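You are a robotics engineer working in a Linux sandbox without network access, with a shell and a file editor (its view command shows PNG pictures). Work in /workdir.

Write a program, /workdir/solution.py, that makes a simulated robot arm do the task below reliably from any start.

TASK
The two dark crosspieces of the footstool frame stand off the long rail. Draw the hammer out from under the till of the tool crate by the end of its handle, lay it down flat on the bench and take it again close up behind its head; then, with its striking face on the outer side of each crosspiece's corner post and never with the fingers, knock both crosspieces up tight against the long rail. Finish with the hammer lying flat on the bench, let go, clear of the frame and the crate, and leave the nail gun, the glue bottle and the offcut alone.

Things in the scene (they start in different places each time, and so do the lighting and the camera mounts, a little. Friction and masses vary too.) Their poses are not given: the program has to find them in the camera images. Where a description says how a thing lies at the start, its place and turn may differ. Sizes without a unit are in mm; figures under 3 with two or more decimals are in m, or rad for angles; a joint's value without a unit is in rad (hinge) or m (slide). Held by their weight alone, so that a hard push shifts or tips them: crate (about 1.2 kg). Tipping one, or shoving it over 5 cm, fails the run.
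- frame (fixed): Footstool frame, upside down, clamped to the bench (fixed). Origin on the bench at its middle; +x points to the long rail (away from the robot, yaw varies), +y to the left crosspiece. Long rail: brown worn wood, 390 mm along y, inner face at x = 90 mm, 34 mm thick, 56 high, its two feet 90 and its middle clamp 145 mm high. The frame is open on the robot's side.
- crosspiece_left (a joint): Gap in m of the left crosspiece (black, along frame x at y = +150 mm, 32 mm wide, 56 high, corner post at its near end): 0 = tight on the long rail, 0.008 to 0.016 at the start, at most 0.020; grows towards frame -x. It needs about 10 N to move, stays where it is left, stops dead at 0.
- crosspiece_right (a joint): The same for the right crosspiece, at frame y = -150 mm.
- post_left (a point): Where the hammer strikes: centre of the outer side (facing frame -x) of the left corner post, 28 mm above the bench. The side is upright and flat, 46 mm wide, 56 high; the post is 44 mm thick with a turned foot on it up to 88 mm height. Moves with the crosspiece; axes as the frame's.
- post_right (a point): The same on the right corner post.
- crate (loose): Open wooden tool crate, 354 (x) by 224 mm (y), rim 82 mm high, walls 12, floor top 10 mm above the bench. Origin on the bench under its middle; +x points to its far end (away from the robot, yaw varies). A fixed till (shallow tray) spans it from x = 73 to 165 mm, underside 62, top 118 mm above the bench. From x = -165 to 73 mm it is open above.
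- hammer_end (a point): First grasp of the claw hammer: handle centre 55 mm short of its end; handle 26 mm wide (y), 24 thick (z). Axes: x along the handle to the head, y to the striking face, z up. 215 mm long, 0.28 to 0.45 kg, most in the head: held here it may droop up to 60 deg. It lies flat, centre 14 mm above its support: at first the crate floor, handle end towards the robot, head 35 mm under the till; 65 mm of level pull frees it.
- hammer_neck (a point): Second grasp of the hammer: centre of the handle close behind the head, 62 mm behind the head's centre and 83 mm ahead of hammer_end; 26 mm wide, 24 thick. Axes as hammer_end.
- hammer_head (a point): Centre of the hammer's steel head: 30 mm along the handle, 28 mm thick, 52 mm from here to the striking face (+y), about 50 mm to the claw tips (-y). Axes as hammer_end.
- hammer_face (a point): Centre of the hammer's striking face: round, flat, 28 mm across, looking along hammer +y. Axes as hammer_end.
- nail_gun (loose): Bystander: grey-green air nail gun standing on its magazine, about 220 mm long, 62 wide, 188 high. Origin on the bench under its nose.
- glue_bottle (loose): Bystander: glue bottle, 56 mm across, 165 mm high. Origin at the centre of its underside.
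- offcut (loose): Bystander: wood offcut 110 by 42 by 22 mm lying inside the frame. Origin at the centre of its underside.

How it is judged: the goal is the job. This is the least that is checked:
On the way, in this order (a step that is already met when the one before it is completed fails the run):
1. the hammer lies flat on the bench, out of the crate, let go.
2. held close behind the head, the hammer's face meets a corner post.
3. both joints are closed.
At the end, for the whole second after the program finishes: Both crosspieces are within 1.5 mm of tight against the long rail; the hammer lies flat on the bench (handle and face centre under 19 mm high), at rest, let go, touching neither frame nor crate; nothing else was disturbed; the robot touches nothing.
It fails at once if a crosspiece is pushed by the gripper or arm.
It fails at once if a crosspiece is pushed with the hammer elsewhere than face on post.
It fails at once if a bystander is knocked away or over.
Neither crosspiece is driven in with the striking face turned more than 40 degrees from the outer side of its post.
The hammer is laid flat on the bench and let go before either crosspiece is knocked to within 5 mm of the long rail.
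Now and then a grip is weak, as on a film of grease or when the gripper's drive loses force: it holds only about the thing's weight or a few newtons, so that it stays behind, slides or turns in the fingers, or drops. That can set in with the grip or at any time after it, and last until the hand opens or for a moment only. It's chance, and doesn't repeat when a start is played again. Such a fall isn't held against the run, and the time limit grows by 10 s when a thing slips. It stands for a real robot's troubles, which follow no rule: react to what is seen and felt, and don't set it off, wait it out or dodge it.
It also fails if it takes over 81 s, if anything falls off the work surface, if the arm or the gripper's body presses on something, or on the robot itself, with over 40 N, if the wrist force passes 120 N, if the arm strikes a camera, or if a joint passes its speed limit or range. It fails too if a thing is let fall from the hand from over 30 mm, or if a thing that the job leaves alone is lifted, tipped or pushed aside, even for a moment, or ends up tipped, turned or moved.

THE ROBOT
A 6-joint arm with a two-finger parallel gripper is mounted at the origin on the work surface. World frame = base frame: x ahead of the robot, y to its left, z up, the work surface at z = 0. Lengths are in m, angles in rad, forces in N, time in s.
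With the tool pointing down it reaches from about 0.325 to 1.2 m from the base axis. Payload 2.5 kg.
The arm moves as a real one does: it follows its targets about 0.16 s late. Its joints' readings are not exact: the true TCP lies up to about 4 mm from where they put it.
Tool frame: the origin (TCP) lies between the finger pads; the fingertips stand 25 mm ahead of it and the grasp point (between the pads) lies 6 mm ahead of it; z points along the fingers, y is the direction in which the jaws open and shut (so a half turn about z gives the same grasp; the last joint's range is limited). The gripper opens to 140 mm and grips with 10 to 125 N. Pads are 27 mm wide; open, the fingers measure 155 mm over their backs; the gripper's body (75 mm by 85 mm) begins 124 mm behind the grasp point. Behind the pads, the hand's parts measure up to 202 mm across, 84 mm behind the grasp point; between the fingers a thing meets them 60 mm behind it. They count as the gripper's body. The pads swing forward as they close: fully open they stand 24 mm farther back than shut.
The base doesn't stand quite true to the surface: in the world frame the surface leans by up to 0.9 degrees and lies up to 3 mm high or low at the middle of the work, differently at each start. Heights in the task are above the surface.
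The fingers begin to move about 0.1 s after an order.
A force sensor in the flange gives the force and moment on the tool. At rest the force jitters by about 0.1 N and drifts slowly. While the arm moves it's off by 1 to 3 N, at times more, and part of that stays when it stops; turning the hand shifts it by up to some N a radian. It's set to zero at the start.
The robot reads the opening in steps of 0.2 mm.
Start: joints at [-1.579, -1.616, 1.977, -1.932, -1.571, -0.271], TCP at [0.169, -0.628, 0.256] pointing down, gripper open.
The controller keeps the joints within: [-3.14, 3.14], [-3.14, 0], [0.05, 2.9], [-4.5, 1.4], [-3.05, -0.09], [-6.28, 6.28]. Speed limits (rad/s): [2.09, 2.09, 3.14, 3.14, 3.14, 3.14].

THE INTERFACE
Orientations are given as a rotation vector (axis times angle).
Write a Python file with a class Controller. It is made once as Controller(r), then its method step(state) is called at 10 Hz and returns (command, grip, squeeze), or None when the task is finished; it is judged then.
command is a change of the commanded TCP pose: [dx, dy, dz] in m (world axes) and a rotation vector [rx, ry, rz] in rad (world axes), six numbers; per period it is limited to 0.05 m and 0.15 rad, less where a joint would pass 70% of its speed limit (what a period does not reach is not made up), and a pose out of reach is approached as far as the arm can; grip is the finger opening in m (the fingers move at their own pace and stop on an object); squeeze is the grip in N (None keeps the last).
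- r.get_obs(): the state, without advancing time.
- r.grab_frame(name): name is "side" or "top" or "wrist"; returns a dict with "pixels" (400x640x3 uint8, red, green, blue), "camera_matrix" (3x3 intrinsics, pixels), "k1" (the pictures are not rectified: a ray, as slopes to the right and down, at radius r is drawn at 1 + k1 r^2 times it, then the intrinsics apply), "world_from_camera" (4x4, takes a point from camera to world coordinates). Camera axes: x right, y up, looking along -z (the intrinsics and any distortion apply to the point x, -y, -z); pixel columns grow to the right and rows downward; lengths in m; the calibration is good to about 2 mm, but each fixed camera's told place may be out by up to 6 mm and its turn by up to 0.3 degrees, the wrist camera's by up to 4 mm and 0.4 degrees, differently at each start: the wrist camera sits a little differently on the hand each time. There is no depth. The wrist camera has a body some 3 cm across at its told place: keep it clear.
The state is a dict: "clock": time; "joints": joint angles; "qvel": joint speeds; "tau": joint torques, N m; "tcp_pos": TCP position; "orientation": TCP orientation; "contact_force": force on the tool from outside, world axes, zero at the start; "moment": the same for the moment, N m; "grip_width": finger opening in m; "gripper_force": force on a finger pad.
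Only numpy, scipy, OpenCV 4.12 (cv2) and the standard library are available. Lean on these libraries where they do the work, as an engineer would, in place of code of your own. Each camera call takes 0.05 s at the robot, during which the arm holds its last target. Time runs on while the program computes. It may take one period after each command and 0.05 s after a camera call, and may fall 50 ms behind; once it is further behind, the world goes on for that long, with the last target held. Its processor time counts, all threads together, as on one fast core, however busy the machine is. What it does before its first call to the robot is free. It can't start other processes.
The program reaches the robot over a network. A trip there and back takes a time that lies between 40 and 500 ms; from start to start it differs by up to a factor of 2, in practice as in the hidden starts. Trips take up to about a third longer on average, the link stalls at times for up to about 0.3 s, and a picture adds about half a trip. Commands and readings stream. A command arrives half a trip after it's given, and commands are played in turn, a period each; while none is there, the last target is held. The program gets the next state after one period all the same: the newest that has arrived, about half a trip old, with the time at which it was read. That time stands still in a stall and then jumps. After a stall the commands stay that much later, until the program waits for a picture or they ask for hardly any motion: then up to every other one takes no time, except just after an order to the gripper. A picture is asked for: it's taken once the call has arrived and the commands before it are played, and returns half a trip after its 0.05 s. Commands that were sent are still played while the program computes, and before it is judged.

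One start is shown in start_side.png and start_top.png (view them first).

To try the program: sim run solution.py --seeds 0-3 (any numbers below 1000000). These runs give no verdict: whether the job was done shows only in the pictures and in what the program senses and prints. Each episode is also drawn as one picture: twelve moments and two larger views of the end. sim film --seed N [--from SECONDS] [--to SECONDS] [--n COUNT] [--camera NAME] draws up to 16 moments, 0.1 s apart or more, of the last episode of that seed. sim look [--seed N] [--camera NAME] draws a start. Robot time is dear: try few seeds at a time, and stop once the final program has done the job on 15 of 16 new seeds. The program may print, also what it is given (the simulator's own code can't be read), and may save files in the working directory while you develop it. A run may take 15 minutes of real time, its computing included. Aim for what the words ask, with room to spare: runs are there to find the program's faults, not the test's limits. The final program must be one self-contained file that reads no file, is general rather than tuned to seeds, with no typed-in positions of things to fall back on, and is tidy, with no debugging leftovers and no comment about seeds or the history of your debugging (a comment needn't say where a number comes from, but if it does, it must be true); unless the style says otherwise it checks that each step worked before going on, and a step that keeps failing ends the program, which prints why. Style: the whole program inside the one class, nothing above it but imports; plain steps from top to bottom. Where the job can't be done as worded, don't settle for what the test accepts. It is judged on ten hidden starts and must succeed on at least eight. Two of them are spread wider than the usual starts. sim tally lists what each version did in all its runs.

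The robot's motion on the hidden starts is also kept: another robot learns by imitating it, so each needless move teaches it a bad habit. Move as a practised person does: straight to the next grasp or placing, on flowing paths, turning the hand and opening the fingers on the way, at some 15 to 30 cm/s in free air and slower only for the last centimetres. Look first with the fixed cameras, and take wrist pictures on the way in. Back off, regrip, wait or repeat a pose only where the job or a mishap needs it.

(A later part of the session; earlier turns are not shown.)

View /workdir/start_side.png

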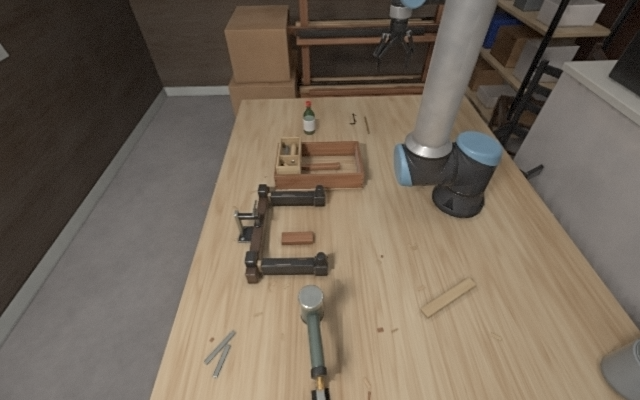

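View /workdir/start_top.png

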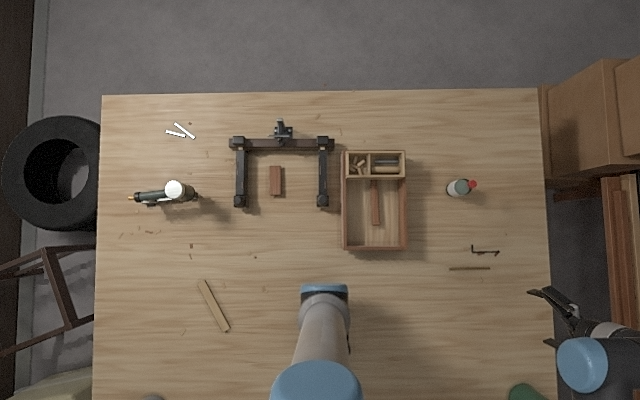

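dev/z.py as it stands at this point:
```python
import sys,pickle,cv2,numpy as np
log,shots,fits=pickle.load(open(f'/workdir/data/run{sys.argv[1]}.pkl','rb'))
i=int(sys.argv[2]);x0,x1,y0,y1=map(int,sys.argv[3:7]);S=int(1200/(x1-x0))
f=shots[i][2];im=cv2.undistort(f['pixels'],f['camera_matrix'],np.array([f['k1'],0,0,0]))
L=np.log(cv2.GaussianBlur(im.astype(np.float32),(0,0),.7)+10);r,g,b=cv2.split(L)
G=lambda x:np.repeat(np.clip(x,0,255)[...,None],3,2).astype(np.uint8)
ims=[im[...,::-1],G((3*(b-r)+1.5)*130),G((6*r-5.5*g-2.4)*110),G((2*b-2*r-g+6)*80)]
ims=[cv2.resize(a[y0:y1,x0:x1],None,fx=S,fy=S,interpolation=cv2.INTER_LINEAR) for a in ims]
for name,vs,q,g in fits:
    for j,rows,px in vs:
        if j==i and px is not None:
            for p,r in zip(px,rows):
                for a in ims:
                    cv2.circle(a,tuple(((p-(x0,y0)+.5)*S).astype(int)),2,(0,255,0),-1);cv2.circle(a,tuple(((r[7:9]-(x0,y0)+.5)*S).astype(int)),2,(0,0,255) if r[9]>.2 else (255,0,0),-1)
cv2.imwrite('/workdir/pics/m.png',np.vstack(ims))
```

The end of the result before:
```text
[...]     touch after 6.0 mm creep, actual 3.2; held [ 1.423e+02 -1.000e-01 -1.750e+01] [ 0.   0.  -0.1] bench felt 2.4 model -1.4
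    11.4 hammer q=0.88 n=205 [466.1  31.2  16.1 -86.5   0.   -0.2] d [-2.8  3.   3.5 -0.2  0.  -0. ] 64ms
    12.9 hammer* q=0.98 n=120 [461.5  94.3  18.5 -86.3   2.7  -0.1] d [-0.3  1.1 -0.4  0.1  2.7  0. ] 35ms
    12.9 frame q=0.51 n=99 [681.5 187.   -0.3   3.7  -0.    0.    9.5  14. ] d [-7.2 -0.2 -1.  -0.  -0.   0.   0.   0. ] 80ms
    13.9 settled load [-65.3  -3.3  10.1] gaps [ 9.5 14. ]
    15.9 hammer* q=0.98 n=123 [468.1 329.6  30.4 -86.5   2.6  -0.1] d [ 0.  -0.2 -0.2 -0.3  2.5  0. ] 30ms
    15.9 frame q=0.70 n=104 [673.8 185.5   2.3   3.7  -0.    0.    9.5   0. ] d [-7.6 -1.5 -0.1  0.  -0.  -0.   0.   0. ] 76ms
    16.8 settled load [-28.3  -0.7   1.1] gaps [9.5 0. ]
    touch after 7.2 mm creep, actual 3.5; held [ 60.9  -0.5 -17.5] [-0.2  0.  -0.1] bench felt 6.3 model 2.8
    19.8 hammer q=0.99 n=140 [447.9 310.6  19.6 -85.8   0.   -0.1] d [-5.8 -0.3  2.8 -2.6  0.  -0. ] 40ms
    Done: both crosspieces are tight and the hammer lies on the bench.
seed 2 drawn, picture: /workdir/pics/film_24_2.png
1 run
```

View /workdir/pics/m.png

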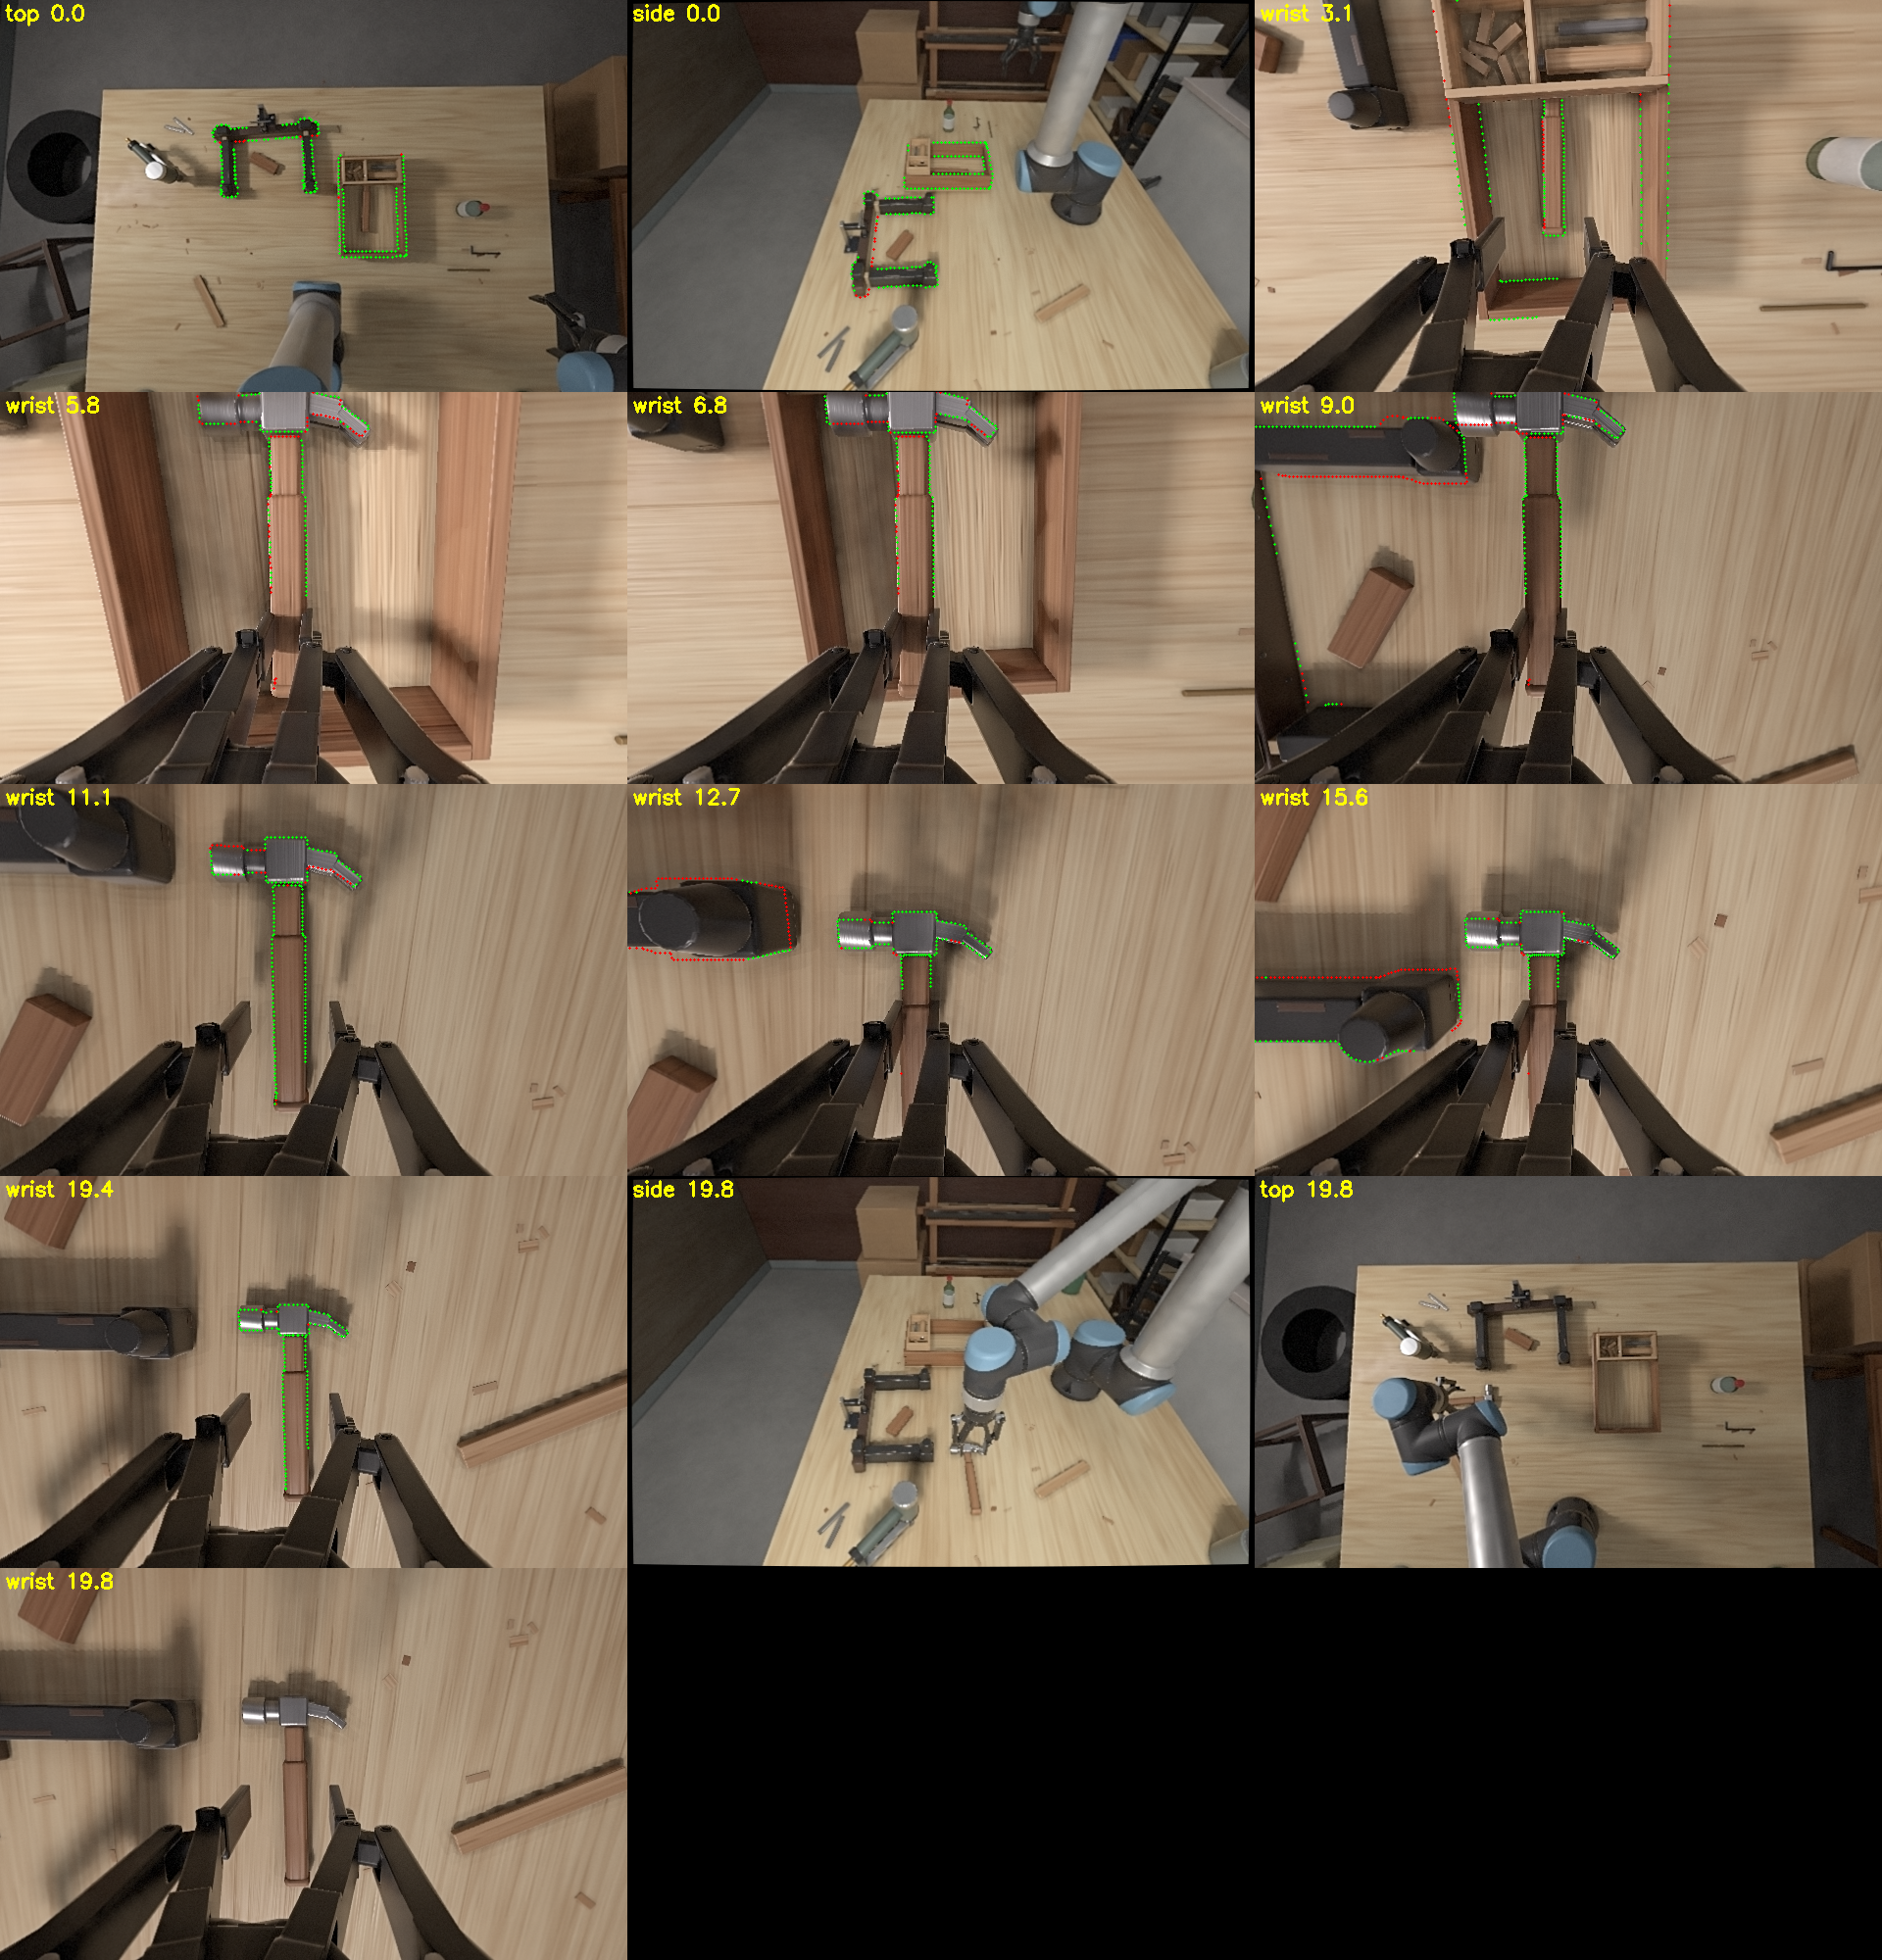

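```bash
cd /workdir; python3 dev/z.py 2 8 0 240 80 200; cp pics/m.png pics/m2.png; python3 dev/z.py 2 6 0 240 10 110
```

View /workdir/pics/m2.png

View /workdir/pics/m.png

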